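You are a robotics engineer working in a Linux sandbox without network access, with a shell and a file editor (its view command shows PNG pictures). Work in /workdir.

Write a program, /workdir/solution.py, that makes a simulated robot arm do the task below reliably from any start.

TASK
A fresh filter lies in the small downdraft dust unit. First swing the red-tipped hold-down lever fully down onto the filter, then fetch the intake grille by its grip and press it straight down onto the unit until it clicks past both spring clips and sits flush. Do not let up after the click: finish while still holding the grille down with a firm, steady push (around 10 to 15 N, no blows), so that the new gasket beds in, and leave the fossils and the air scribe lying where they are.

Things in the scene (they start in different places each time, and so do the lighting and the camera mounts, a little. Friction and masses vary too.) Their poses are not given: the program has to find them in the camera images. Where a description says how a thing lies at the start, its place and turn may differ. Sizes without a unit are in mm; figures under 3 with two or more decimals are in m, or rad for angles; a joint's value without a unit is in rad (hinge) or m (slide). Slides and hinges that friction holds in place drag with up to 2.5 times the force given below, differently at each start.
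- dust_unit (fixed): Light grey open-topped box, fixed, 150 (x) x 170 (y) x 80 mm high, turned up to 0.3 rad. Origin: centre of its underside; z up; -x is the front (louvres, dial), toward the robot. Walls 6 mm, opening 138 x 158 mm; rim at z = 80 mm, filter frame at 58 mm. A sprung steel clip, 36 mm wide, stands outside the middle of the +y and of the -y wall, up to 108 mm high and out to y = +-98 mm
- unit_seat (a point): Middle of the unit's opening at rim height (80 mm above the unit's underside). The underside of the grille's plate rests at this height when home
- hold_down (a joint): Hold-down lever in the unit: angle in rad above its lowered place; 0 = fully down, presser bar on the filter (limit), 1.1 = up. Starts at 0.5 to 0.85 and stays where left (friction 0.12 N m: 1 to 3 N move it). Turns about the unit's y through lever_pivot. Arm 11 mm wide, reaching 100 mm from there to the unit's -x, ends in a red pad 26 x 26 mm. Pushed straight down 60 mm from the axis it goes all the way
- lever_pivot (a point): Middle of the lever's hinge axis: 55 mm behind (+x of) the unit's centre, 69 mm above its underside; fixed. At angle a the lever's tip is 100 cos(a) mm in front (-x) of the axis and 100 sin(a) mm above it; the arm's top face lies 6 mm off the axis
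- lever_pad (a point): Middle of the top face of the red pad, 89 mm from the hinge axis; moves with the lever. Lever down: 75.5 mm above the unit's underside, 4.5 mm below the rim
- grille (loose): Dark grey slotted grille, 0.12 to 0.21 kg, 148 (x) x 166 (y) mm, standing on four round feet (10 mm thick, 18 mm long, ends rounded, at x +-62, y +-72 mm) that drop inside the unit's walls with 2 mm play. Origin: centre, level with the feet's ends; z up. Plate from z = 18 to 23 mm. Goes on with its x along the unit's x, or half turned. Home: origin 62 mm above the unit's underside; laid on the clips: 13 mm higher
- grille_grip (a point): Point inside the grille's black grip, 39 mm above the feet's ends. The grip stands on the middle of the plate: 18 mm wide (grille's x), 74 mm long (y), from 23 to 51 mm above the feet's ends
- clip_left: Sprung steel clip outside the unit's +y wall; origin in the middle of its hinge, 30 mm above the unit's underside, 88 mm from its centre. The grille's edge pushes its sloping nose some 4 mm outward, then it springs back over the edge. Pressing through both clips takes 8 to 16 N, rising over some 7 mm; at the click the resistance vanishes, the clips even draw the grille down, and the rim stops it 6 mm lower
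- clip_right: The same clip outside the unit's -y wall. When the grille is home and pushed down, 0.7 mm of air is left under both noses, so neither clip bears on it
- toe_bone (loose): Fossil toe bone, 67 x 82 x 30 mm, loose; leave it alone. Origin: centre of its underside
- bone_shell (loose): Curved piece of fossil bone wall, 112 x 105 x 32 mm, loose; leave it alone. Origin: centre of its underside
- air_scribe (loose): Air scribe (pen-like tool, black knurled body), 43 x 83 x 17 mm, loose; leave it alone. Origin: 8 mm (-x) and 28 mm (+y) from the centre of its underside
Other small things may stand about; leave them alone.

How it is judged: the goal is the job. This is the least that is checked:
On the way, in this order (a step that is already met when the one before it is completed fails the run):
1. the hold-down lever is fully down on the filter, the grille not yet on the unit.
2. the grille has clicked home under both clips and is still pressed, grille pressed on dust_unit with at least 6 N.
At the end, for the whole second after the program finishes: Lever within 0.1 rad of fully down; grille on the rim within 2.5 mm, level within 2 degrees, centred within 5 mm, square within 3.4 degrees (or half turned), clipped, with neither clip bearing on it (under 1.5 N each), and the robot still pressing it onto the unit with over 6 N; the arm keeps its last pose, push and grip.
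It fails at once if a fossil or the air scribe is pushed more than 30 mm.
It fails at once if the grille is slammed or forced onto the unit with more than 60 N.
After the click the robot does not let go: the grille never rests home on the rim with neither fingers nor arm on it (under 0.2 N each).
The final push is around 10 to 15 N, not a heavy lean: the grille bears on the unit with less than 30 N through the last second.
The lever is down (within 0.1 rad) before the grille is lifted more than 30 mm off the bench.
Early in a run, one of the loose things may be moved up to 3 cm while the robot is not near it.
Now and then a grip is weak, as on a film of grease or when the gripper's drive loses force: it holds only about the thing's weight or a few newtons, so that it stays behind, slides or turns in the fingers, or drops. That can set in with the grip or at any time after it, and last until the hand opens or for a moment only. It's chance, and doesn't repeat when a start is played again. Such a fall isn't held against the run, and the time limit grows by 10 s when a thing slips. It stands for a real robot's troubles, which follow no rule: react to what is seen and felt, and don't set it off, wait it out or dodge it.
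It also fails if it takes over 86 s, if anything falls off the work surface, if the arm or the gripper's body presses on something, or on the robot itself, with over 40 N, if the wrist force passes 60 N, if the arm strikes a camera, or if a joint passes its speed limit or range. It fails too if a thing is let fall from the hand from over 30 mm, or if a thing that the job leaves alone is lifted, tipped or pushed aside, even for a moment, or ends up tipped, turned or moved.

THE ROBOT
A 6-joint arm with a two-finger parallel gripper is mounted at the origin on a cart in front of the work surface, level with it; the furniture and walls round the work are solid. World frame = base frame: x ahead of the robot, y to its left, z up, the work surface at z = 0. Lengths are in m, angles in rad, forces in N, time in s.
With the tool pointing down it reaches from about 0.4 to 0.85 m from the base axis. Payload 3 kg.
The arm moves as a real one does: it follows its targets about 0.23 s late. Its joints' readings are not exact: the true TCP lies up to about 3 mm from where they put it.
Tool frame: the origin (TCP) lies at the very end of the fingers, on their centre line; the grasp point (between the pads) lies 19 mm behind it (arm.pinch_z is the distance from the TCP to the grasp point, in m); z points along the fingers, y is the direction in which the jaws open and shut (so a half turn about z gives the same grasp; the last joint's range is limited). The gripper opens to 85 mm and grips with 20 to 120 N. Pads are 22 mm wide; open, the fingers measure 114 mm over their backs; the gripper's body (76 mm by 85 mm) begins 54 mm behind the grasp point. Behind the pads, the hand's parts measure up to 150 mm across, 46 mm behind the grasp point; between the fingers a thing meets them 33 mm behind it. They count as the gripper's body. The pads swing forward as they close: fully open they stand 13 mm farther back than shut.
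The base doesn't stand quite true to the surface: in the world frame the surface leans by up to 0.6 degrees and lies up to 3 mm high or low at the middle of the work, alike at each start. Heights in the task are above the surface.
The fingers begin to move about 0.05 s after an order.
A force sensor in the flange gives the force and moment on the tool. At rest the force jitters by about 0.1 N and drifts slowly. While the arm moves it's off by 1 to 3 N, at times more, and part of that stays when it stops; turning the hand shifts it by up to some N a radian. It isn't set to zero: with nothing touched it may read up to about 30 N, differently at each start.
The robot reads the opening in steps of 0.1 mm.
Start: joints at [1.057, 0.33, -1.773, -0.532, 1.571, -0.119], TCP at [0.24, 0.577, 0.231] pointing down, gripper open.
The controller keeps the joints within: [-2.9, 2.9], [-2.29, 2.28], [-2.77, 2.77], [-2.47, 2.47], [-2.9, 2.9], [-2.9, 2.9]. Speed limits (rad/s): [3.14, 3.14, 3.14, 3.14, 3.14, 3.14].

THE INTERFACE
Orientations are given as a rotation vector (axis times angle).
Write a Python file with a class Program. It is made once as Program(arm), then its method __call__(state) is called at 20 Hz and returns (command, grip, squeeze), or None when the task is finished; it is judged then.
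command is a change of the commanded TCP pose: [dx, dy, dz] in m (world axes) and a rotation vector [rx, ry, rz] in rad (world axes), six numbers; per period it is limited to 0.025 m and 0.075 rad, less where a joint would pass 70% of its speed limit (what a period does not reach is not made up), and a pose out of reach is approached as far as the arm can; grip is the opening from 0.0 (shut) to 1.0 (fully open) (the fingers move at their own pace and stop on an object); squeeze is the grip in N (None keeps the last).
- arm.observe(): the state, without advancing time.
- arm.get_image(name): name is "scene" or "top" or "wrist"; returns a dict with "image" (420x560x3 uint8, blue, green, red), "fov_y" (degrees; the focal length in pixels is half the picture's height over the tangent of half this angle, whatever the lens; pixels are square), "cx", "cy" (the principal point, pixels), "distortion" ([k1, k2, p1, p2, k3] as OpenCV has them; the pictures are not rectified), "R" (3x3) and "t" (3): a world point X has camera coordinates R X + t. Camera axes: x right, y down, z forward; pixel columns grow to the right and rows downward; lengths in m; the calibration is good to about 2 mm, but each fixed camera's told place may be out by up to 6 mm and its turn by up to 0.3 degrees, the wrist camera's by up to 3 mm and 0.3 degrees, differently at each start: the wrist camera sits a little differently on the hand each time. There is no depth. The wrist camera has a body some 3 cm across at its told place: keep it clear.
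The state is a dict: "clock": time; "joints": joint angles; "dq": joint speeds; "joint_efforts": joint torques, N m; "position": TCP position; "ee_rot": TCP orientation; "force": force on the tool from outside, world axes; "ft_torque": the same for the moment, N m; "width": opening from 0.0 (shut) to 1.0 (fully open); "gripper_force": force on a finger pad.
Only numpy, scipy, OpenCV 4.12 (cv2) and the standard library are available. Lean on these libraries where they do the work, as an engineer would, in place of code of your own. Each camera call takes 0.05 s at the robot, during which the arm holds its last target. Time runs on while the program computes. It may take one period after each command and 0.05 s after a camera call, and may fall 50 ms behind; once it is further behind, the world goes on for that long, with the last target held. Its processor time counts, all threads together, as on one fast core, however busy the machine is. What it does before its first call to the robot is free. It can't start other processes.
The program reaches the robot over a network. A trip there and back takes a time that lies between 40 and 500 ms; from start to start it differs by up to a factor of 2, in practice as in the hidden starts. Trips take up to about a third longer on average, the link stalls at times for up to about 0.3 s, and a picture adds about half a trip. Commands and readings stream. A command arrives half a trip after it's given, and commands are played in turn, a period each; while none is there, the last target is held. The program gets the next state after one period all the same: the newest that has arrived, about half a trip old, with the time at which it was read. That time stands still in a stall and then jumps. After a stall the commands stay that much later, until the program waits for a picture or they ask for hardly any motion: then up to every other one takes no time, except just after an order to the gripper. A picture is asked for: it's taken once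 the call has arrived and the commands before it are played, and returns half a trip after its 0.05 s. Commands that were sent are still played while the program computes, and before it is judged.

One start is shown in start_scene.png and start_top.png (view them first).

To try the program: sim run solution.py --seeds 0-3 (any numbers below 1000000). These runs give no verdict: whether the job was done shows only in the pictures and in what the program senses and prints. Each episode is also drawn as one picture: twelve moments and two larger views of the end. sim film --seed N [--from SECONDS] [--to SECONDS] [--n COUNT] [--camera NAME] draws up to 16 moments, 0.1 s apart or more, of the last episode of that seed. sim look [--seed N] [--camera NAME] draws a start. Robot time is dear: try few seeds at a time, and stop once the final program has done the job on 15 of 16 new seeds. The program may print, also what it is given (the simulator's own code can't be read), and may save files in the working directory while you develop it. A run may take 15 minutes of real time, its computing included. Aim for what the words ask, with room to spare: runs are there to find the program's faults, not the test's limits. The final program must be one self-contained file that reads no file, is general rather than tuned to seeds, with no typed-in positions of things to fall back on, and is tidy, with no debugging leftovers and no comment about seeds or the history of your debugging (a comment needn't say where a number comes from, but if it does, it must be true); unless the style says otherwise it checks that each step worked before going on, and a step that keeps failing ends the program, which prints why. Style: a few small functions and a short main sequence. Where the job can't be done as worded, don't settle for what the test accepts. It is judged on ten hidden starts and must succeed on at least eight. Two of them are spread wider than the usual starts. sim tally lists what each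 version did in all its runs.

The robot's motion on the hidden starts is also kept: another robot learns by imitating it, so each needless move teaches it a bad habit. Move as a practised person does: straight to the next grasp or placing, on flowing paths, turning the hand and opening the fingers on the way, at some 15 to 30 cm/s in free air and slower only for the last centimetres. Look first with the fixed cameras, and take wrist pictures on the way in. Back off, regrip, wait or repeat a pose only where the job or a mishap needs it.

View /workdir/start_scene.png

View /workdir/start_top.png

```bash
cd /workdir; ls -la; sim --help; sim run --help; sim look --help; sim film --help; nproc; python3 -V
```

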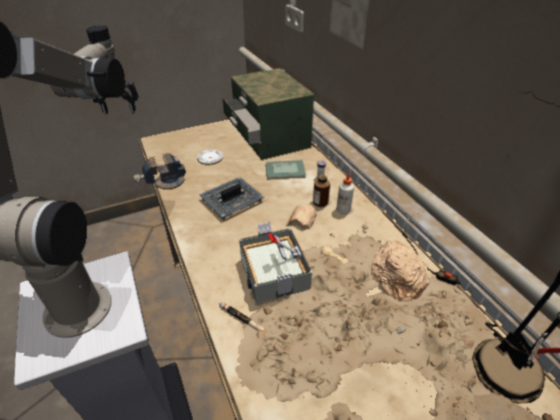

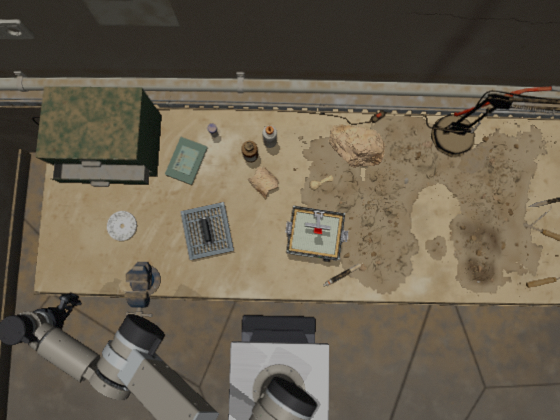

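```text
total 648
drwxr-xr-x  3 agent agent   4096 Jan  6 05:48 .
drwxr-xr-x 23 root  root    4096 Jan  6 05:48 ..
drwxr-xr-x  2 agent agent   4096 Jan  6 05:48 pics
-rw-r--r--  1 agent agent 313078 Jan  1  1970 start_scene.png
-rw-r--r--  1 agent agent 332759 Jan  1  1970 start_top.png
usage: sim [-h] {run,look,film,tally} ...

positional arguments:
  {run,look,film,tally}

options:
  -h, --help            show this help message and exit
usage: sim run [-h] [--seeds SEEDS] [--film] program

positional arguments:
  program

options:
  -h, --help     show this help message and exit
  --seeds SEEDS
  --film
usage: sim look [-h] [--seed SEED] [--camera CAMERA]

options:
  -h, --help       show this help message and exit
  --seed SEED
  --camera CAMERA
usage: sim film [-h] [--seed SEED] [--from START] [--to STOP] [--n N]
                [--camera CAMERA]

options:
  -h, --help       show this help message and exit
  --seed SEED
  --from START
  --to STOP
  --n N
  --camera CAMERA
4
Python 3.13.15
```

```bash
cd /workdir; for s in 0 1 2 3 4 5; do sim look --seed $s --camera top; done; sim look --seed 0 --camera wrist; sim look --seed 0; ls pics; sim tally
```

```text
picture: /workdir/pics/look_1.png
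picture: /workdir/pics/look_2.png
picture: /workdir/pics/look_3.png
picture: /workdir/pics/look_4.png
picture: /workdir/pics/look_5.png
picture: /workdir/pics/look_6.png
picture: /workdir/pics/look_7.png
picture: /workdir/pics/look_8.png
look_1.png
look_2.png
look_3.png
look_4.png
look_5.png
look_6.png
look_7.png
look_8.png
no runs yet
```

```bash
cd /workdir; python3 -c "
import cv2,numpy as np
a=[cv2.imread(f'pics/look_{i}.png') for i in range(1,9)]
print([x.shape for x in a])
cv2.imwrite('m.png',np.vstack([np.hstack(a[0:3]),np.hstack(a[3:6]),np.hstack(a[6:8]+[a[7]*0])]))"
```

View /workdir/m.png

```text
[(420, 560, 3), (420, 560, 3), (420, 560, 3), (420, 560, 3), (420, 560, 3), (420, 560, 3), (420, 560, 3), (420, 560, 3)]
```

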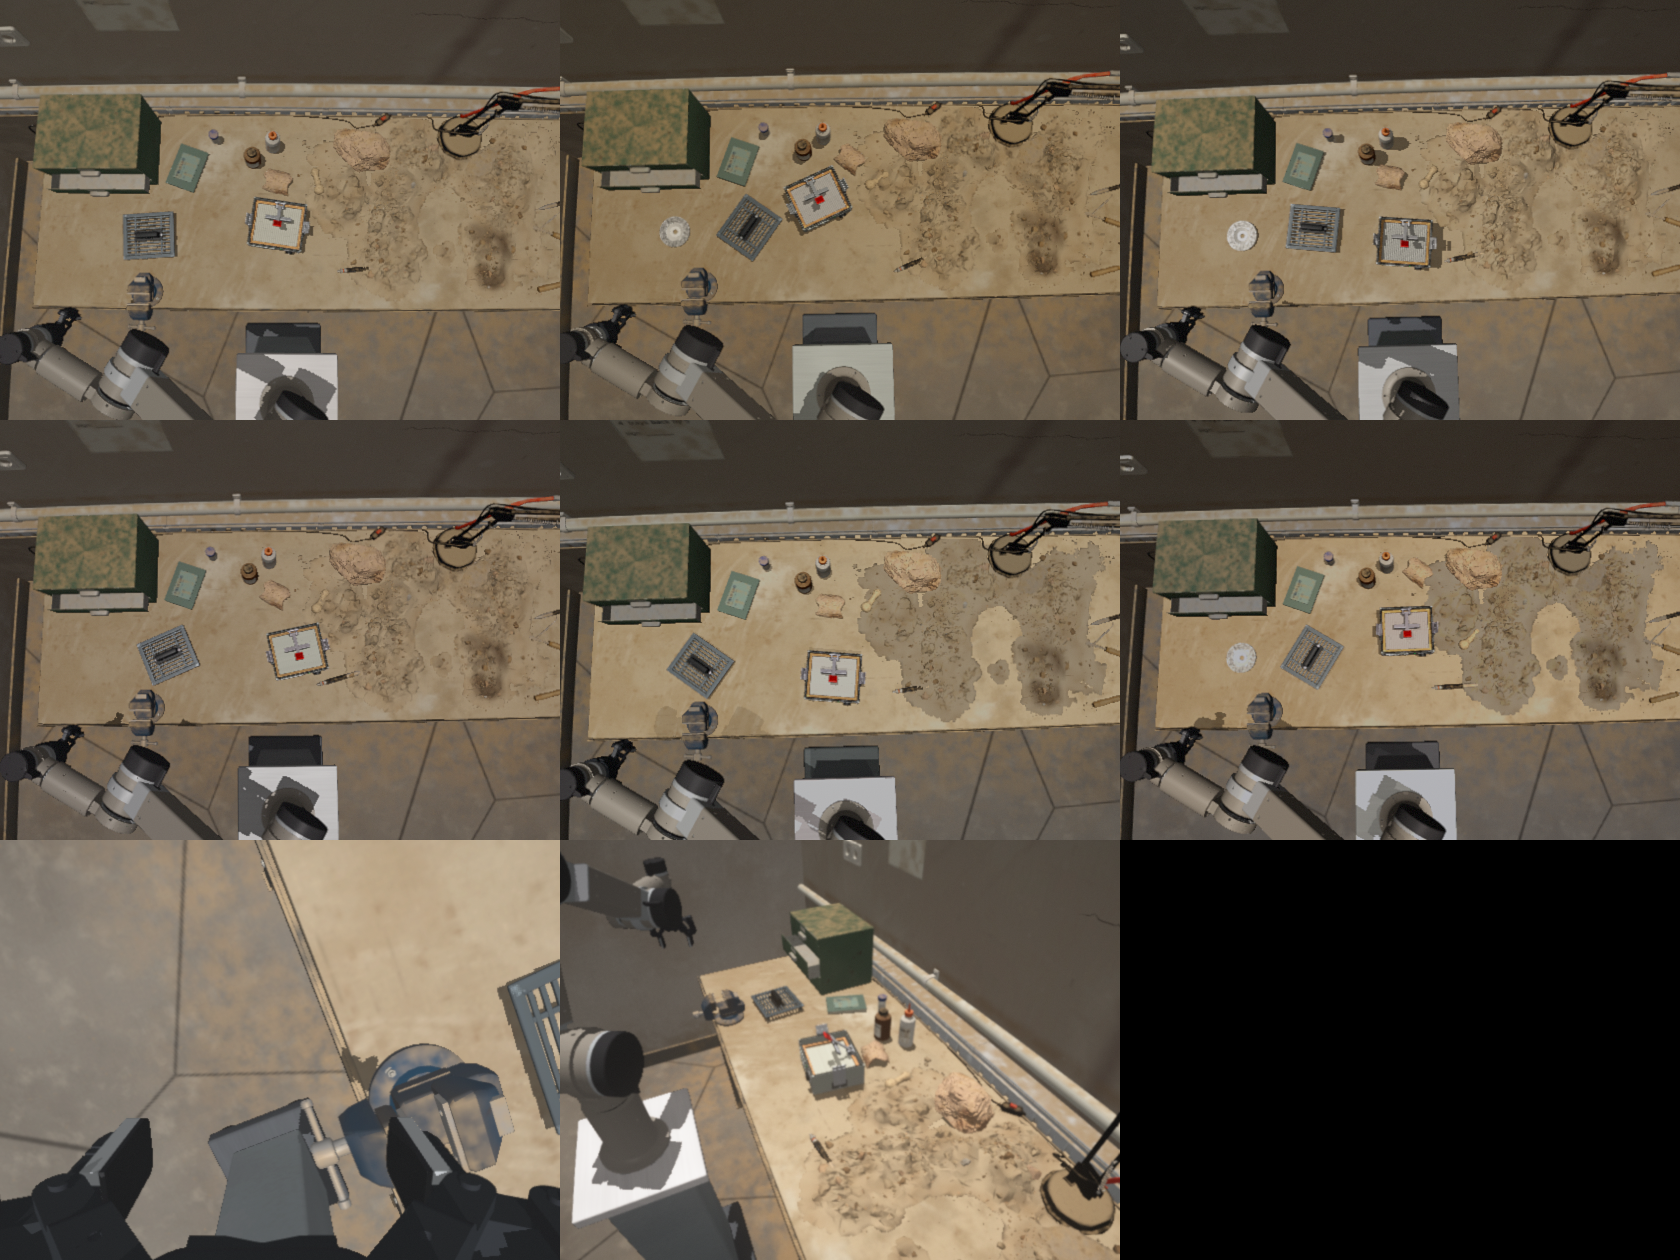

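```bash
cd /workdir; mkdir -p d; cat > p0.py <<'E'
import pickle,time,os,numpy as np
class Program:
    def __init__(s,arm):
        s.arm=arm
        print([a for a in dir(arm) if not a.startswith('_')],arm.pinch_z)
    def __call__(s,st):
        d={n:s.arm.get_image(n) for n in('top','scene','wrist')}
        d['st']=st
        print(st, s.arm.observe()['clock'])
        for n in('top','scene','wrist'): print(n,{k:v for k,v in d[n].items() if k!='image'})
        pickle.dump(d,open(f'd/s_{time.time_ns()}_{os.getpid()}.pkl','wb'))
E
sim run p0.py --seeds 0-1; ls d pics
```

```text
seed 0: ran (2.36 s)
  peaks (forces smoothed over 0.04 s; joint_speed as a share of its limit): {'wrist_N': 0.03, 'joint_speed': 0.0}
  printed:
    ['PlanningError', 'get_image', 'observe', 'pinch_z'] 0.0187
    {'clock': 0.0, 'joints': array([ 1.05688641,  0.33038188, -1.77326758, -0.53166917,  1.57079875,
           -0.11901673]), 'dq': array([ 1.34525645e-03, -5.31977002e-04, -2.91085304e-03, -1.10231221e-03,
           -2.11632957e-03,  9.67624980e-05]), 'joint_efforts': array([ 1.67361485e-01, -4.95325007e+01,  2.29008495e+01, -5.64784109e+00,
            2.83031706e-03,  5.29172245e-03]), 'position': array([0.24034508, 0.5766847 , 0.23073686]), 'ee_rot': array([ 2.61360823e+00,  1.74221284e+00, -1.66044099e-03]), 'force': array([  4.31043309,   7.65366522, -12.77963766]), 'ft_torque': array([ 0.1822151 , -0.245065  , -0.08385446]), 'gripper_force': 0.0, 'width': 0.9998126463700234} 0.925
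    top {'fov_y': 51.9814748686384, 'cx': 276.80735895316536, 'cy': 210.4291797514361, 'distortion': array([-0.05673129,  0.        ,  0.        ,  0.        ,  0.        ]), 'R': array([[ 0.00262644, -0.99999381, -0.00234197],
           [-0.98799926, -0.00223324, -0.15444249],
           [ 0.1544363 ,  0.0027195 , -0.987999  ]]), 't': array([0.03209848, 0.60445269, 1.3261554 ])}
    scene {'fov_y': 57.621495659453615, 'cx': 278.19322696340333, 'cy': 209.04724603623552, 'distortion': array([-0.06618171,  0.        ,  0.        ,  0.        ,  0.        ]), 'R': array([[ 0.90534495, -0.42408675, -0.02238182],
           [-0.28488851, -0.56740878, -0.77258386],
           [ 0.31494294,  0.70583122, -0.63451811]]), 't': array([-0.51017593,  0.24569719,  0.94615637])}
    wrist {'fov_y': 56.14454786244929, 'cx': 280.0962481396713, 'cy': 209.6990390737749, 'distortion': array([-0.0195901,  0.       ,  0.       ,  0.       ,  0.       ]), 'R': array([[ 9.23164956e-01, -3.84404024e-01, -1.01605430e-04],
           [-3.70074607e-01, -8.88823599e-01,  2.70254317e-01],
           [-1.03977156e-01, -2.49451713e-01, -9.62788967e-01]]), 't': array([-0.00570966,  0.56844701,  0.54631191])}
seed 1: ran (2.65 s)
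  peaks (forces smoothed over 0.04 s; joint_speed as a share of its limit): {'wrist_N': 0.03, 'joint_speed': 0.0}
  printed:
    ['PlanningError', 'get_image', 'observe', 'pinch_z'] 0.0187
    {'clock': 0.0, 'joints': array([ 1.05689427,  0.33038908, -1.77327854, -0.53167699,  1.57080097,
           -0.11899596]), 'dq': array([-5.05336651e-04,  7.72562071e-04, -2.51615343e-03, -9.99165263e-05,
            3.03329338e-03,  2.43178601e-03]), 'joint_efforts': array([ 1.70230265e-01, -4.95498482e+01,  2.29073971e+01, -5.64587647e+00,
            1.74489811e-02,  1.23194487e-02]), 'position': array([0.24033875, 0.57668441, 0.2307287 ]), 'ee_rot': array([ 2.61361723e+00,  1.74219445e+00, -1.67647719e-03]), 'force': array([ 0.96543152, -7.74634763, -3.30754075]), 'ft_torque': array([-0.06841607,  0.03913835, -0.08902701]), 'gripper_force': 0.0, 'width': 0.9998126463700234} 1.175
    top {'fov_y': 51.9814748686384, 'cx': 276.80735895316536, 'cy': 210.4291797514361, 'distortion': array([-0.05673129,  0.        ,  0.        ,  0.        ,  0.        ]), 'R': array([[-1.91841384e-02, -9.99815917e-01, -3.19067815e-04],
           [-9.91316383e-01,  1.90625735e-02, -1.30109366e-01],
           [ 1.30091497e-01, -2.17973893e-03, -9.91499597e-01]]), 't': array([0.02713637, 0.57037943, 1.33627451])}
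    scene {'fov_y': 57.621495659453615, 'cx': 278.19322696340333, 'cy': 209.04724603623552, 'distortion': array([-0.06618171,  0.        ,  0.        ,  0.        ,  0.        ]), 'R': array([[ 0.90488721, -0.42564965,  0.0012271 ],
           [-0.26833936, -0.57269489, -0.77460606],
           [ 0.33041355,  0.70060184, -0.63244284]]), 't': array([-0.53642094,  0.25652159,  0.92061346])}
    wrist {'fov_y': 56.14454786244929, 'cx': 280.0962481396713, 'cy': 209.6990390737749, 'distortion': array([-0.0195901,  0.       ,  0.       ,  0.       ,  0.       ]), 'R': array([[ 9.23164772e-01, -3.84404465e-01, -1.01588225e-04],
           [-3.70075010e-01, -8.88823356e-01,  2.70254564e-01],
           [-1.03977355e-01, -2.49451898e-01, -9.62788897e-01]]), 't': array([-0.00570696,  0.5684473 ,  0.54631129])}
2 run
d:
s_1799214586506288033_989.pkl
s_1799214586825407967_990.pkl

pics:
look_1.png
look_2.png
look_3.png
look_4.png
look_5.png
look_6.png
look_7.png
look_8.png
```

```bash
cd /workdir; python3 -c "
import cv2,numpy as np,pickle,glob
from scipy.spatial.transform import Rotation as Ro
np.set_printoptions(precision=4,suppress=True)
o=[]
for f in sorted(glob.glob('d/s_*')):
  d=pickle.load(open(f,'rb'));st=d['st'];R=Ro.from_rotvec(st['ee_rot']).as_matrix()
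  for n in('top','scene','wrist'): c=d[n];print(n,-c['R'].T@c['t'])
  print(R,R.T@(-c['R'].T@c['t']-st['position']),'\n',R.T@c['R'].T)
  o.append(cv2.resize(d['top']['image'][150:290,100:360],None,fx=5,fy=5,interpolation=cv2.INTER_CUBIC))
cv2.imwrite('m.png',np.vstack(o))"
```

View /workdir/m.png

```text
top [0.3923 0.0298 1.4037]
scene [ 0.2339 -0.7448  0.7788]
wrist [0.2724 0.6393 0.3724]
[[ 0.3847  0.923  -0.0006]
 [ 0.923  -0.3847 -0.001 ]
 [-0.0012 -0.0001 -1.    ]] [ 0.07    0.0055 -0.1417] 
 [[ 0.0003 -0.9631 -0.2691]
 [ 1.      0.0003  0.0001]
 [-0.     -0.2691  0.9631]]
top [0.3921 0.0192 1.3991]
scene [ 0.2501 -0.7264  0.7816]
wrist [0.2724 0.6393 0.3724]
[[ 0.3847  0.923  -0.0006]
 [ 0.923  -0.3847 -0.001 ]
 [-0.0012 -0.0001 -1.    ]] [ 0.07    0.0055 -0.1417] 
 [[ 0.0003 -0.9631 -0.2691]
 [ 1.      0.0003  0.0001]
 [-0.     -0.2691  0.9631]]
```

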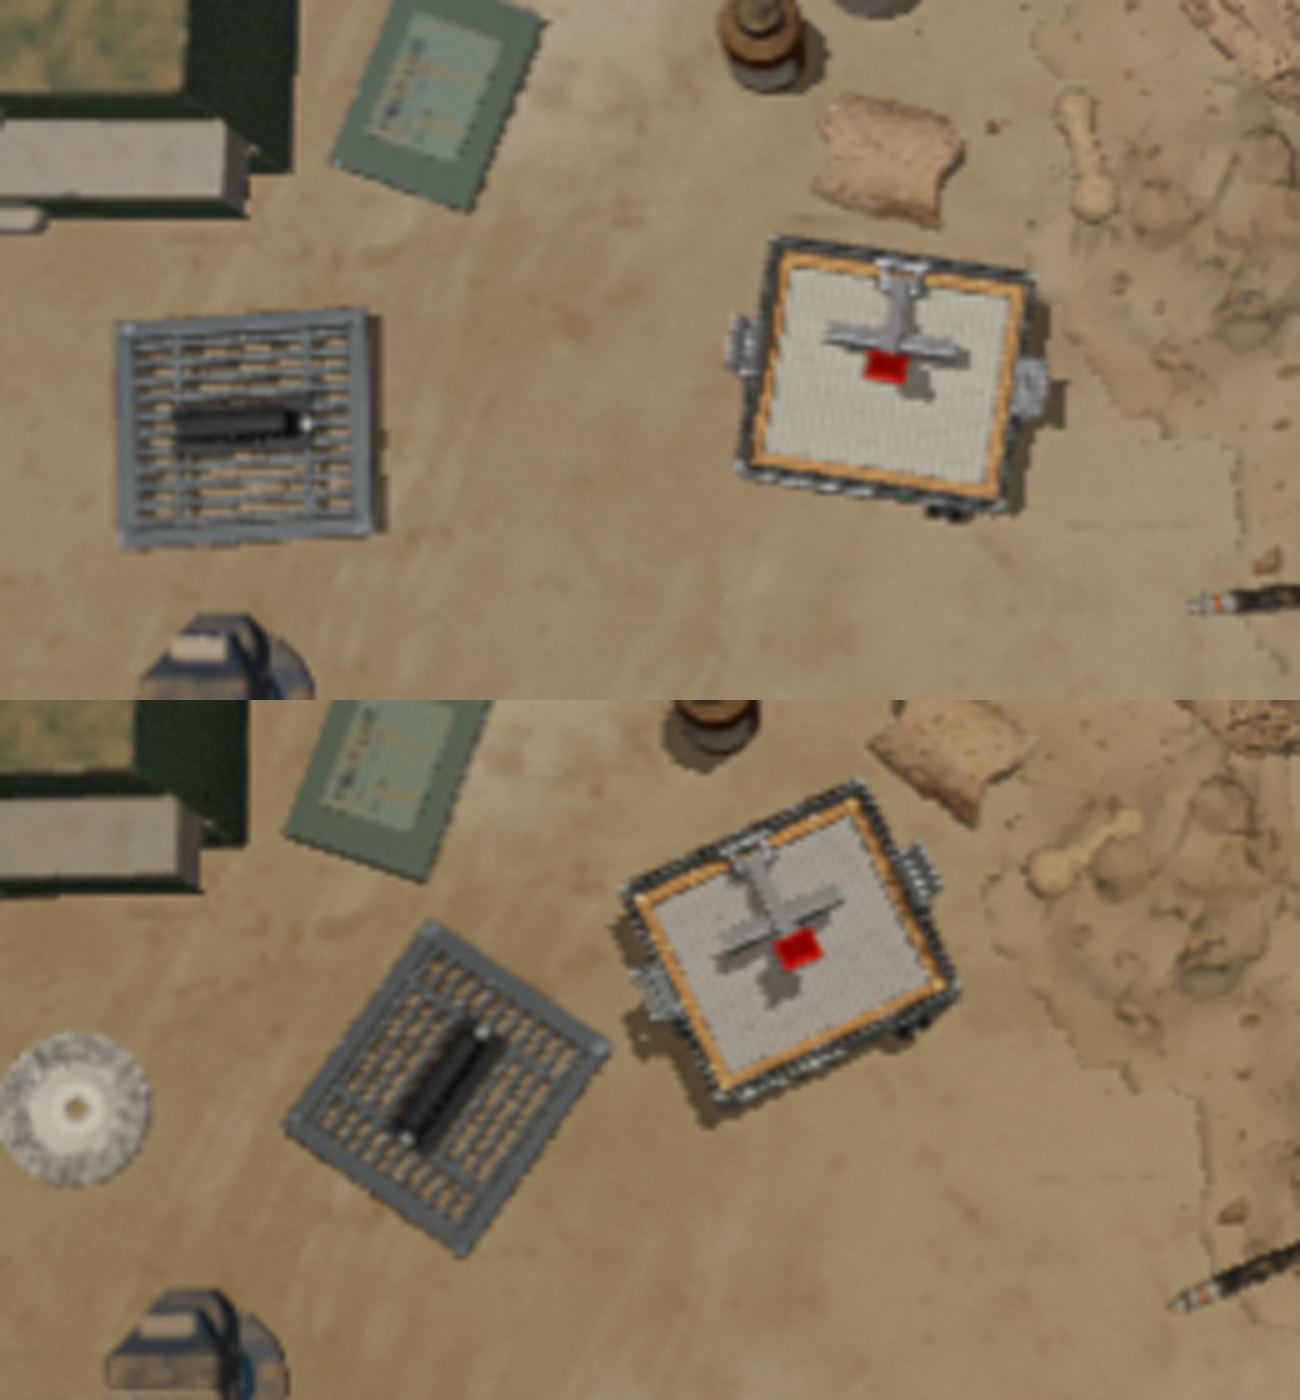

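```bash
cd /workdir; cat > base.py <<'E'
import cv2
import numpy as np
from scipy.spatial.transform import Rotation
DT=0.05
def rot_z(a): return Rotation.from_euler('z',a).as_matrix()
def project(shot, pts):
    f = shot["image"].shape[0] / 2 / np.tan(np.radians(shot["fov_y"]) / 2)
    c = np.asarray(pts) @ shot["R"].T + shot["t"]
    n = c[..., :2] / c[..., 2:]
    r2=(n*n).sum(-1,keepdims=True)
    return n*(1+shot['distortion'][0]*r2)*f+[shot['cx'],shot['cy']]
def plan_view(shot, lo, hi, z, cell):
    x,y=np.meshgrid(np.arange(lo[0],hi[0],cell),np.arange(lo[1],hi[1],cell),indexing='ij')
    uv=project(shot,np.dstack([x,y,np.full_like(x,z)])).astype(np.float32)
    return cv2.remap(shot['image'],uv,None,cv2.INTER_LINEAR)
UNIT=[((.075,.085),(55,55,55)),((.068,.078),(70,130,180)),((.060,.070),(160,170,170)),((.012,.012),(20,20,150))]
GRILLE=[((.084,.093),(100,135,155)),((.074,.083),(90,88,85)),((.012,.039),(25,25,25))]
def paint(layers,yaw,cell):
    n=int(np.hypot(*layers[0][0])/cell); g=np.arange(-n,n+1)*cell
    p=np.abs(np.dstack(np.meshgrid(g,g,indexing='ij'))@rot_z(yaw)[:2,:2])
    im=np.zeros((2*n+1,2*n+1,3),np.uint8)
    for h,c in layers: im[(p<=h).all(-1)]=c
    return im,(p<=layers[0][0]).all(-1)
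def feat(im):
    b,g,r=cv2.split(np.log(im.astype(np.float32)+20))
    return np.dstack([g,2*(r-b)])
def locate(shot,layers,z,yaws,lo=(.25,-.45),hi=(.95,.75),cell=.003):
    v=feat(plan_view(shot,lo,hi,z,cell)); best=(-1,)
    for a in yaws:
        t,m=paint(layers,a,cell)
        s=cv2.matchTemplate(v,feat(t),cv2.TM_CCOEFF_NORMED,mask=m.astype(np.float32))
        s=np.nan_to_num(s,posinf=0,neginf=0)
        i=np.unravel_index(s.argmax(),s.shape)
        if s[i]>best[0]: best=(s[i],np.array(lo)+(np.array(i)+len(t)//2)*cell,a)
    return best
E
cat > t0.py <<'E'
from base import *
import pickle,glob,time
cv2.setNumThreads(1)
ds=[pickle.load(open(f,'rb'))['top'] for f in sorted(glob.glob('d/s_*'))]
ds+=[dict(ds[0],image=cv2.imread(f'pics/look_{i}.png')) for i in range(3,7)]
for d in ds:
    t=time.time()
    print(locate(d,UNIT,.07,np.arange(-.5,.51,.1)),locate(d,GRILLE,.023,np.arange(0,np.pi,.1)),time.time()-t)
E
python3 t0.py
```

```text
(np.float32(0.7574873), array([0.559, 0.033]), np.float64(-0.10000000000000009)) (np.float32(0.68579054), array([0.526, 0.45 ]), np.float64(0.1)) 1.5393526554107666
(np.float32(0.7564013), array([0.607, 0.075]), np.float64(0.3999999999999998)) (np.float32(0.7305093), array([0.526, 0.3  ]), np.float64(1.0)) 1.6105382442474365
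(np.float32(0.7032172), array([0.502, 0.009]), np.float64(-0.10000000000000009)) (np.float32(0.66081405), array([0.553, 0.306]), np.float64(3.1)) 1.5831122398376465
(np.float32(0.5783416), array([ 0.52 , -0.033]), np.float64(0.19999999999999984)) (np.float32(0.75219697), array([0.529, 0.387]), np.float64(0.4)) 1.5123775005340576
(np.float32(0.75976557), array([0.457, 0.045]), np.float64(-0.10000000000000009)) (np.float32(0.69928247), array([0.493, 0.474]), np.float64(2.5)) 1.5492289066314697
(np.float32(0.57873714), array([0.601, 0.003]), np.float64(-1.1102230246251565e-16)) (np.float32(0.72538674), array([0.523, 0.309]), np.float64(1.0)) 1.4943547248840332
```

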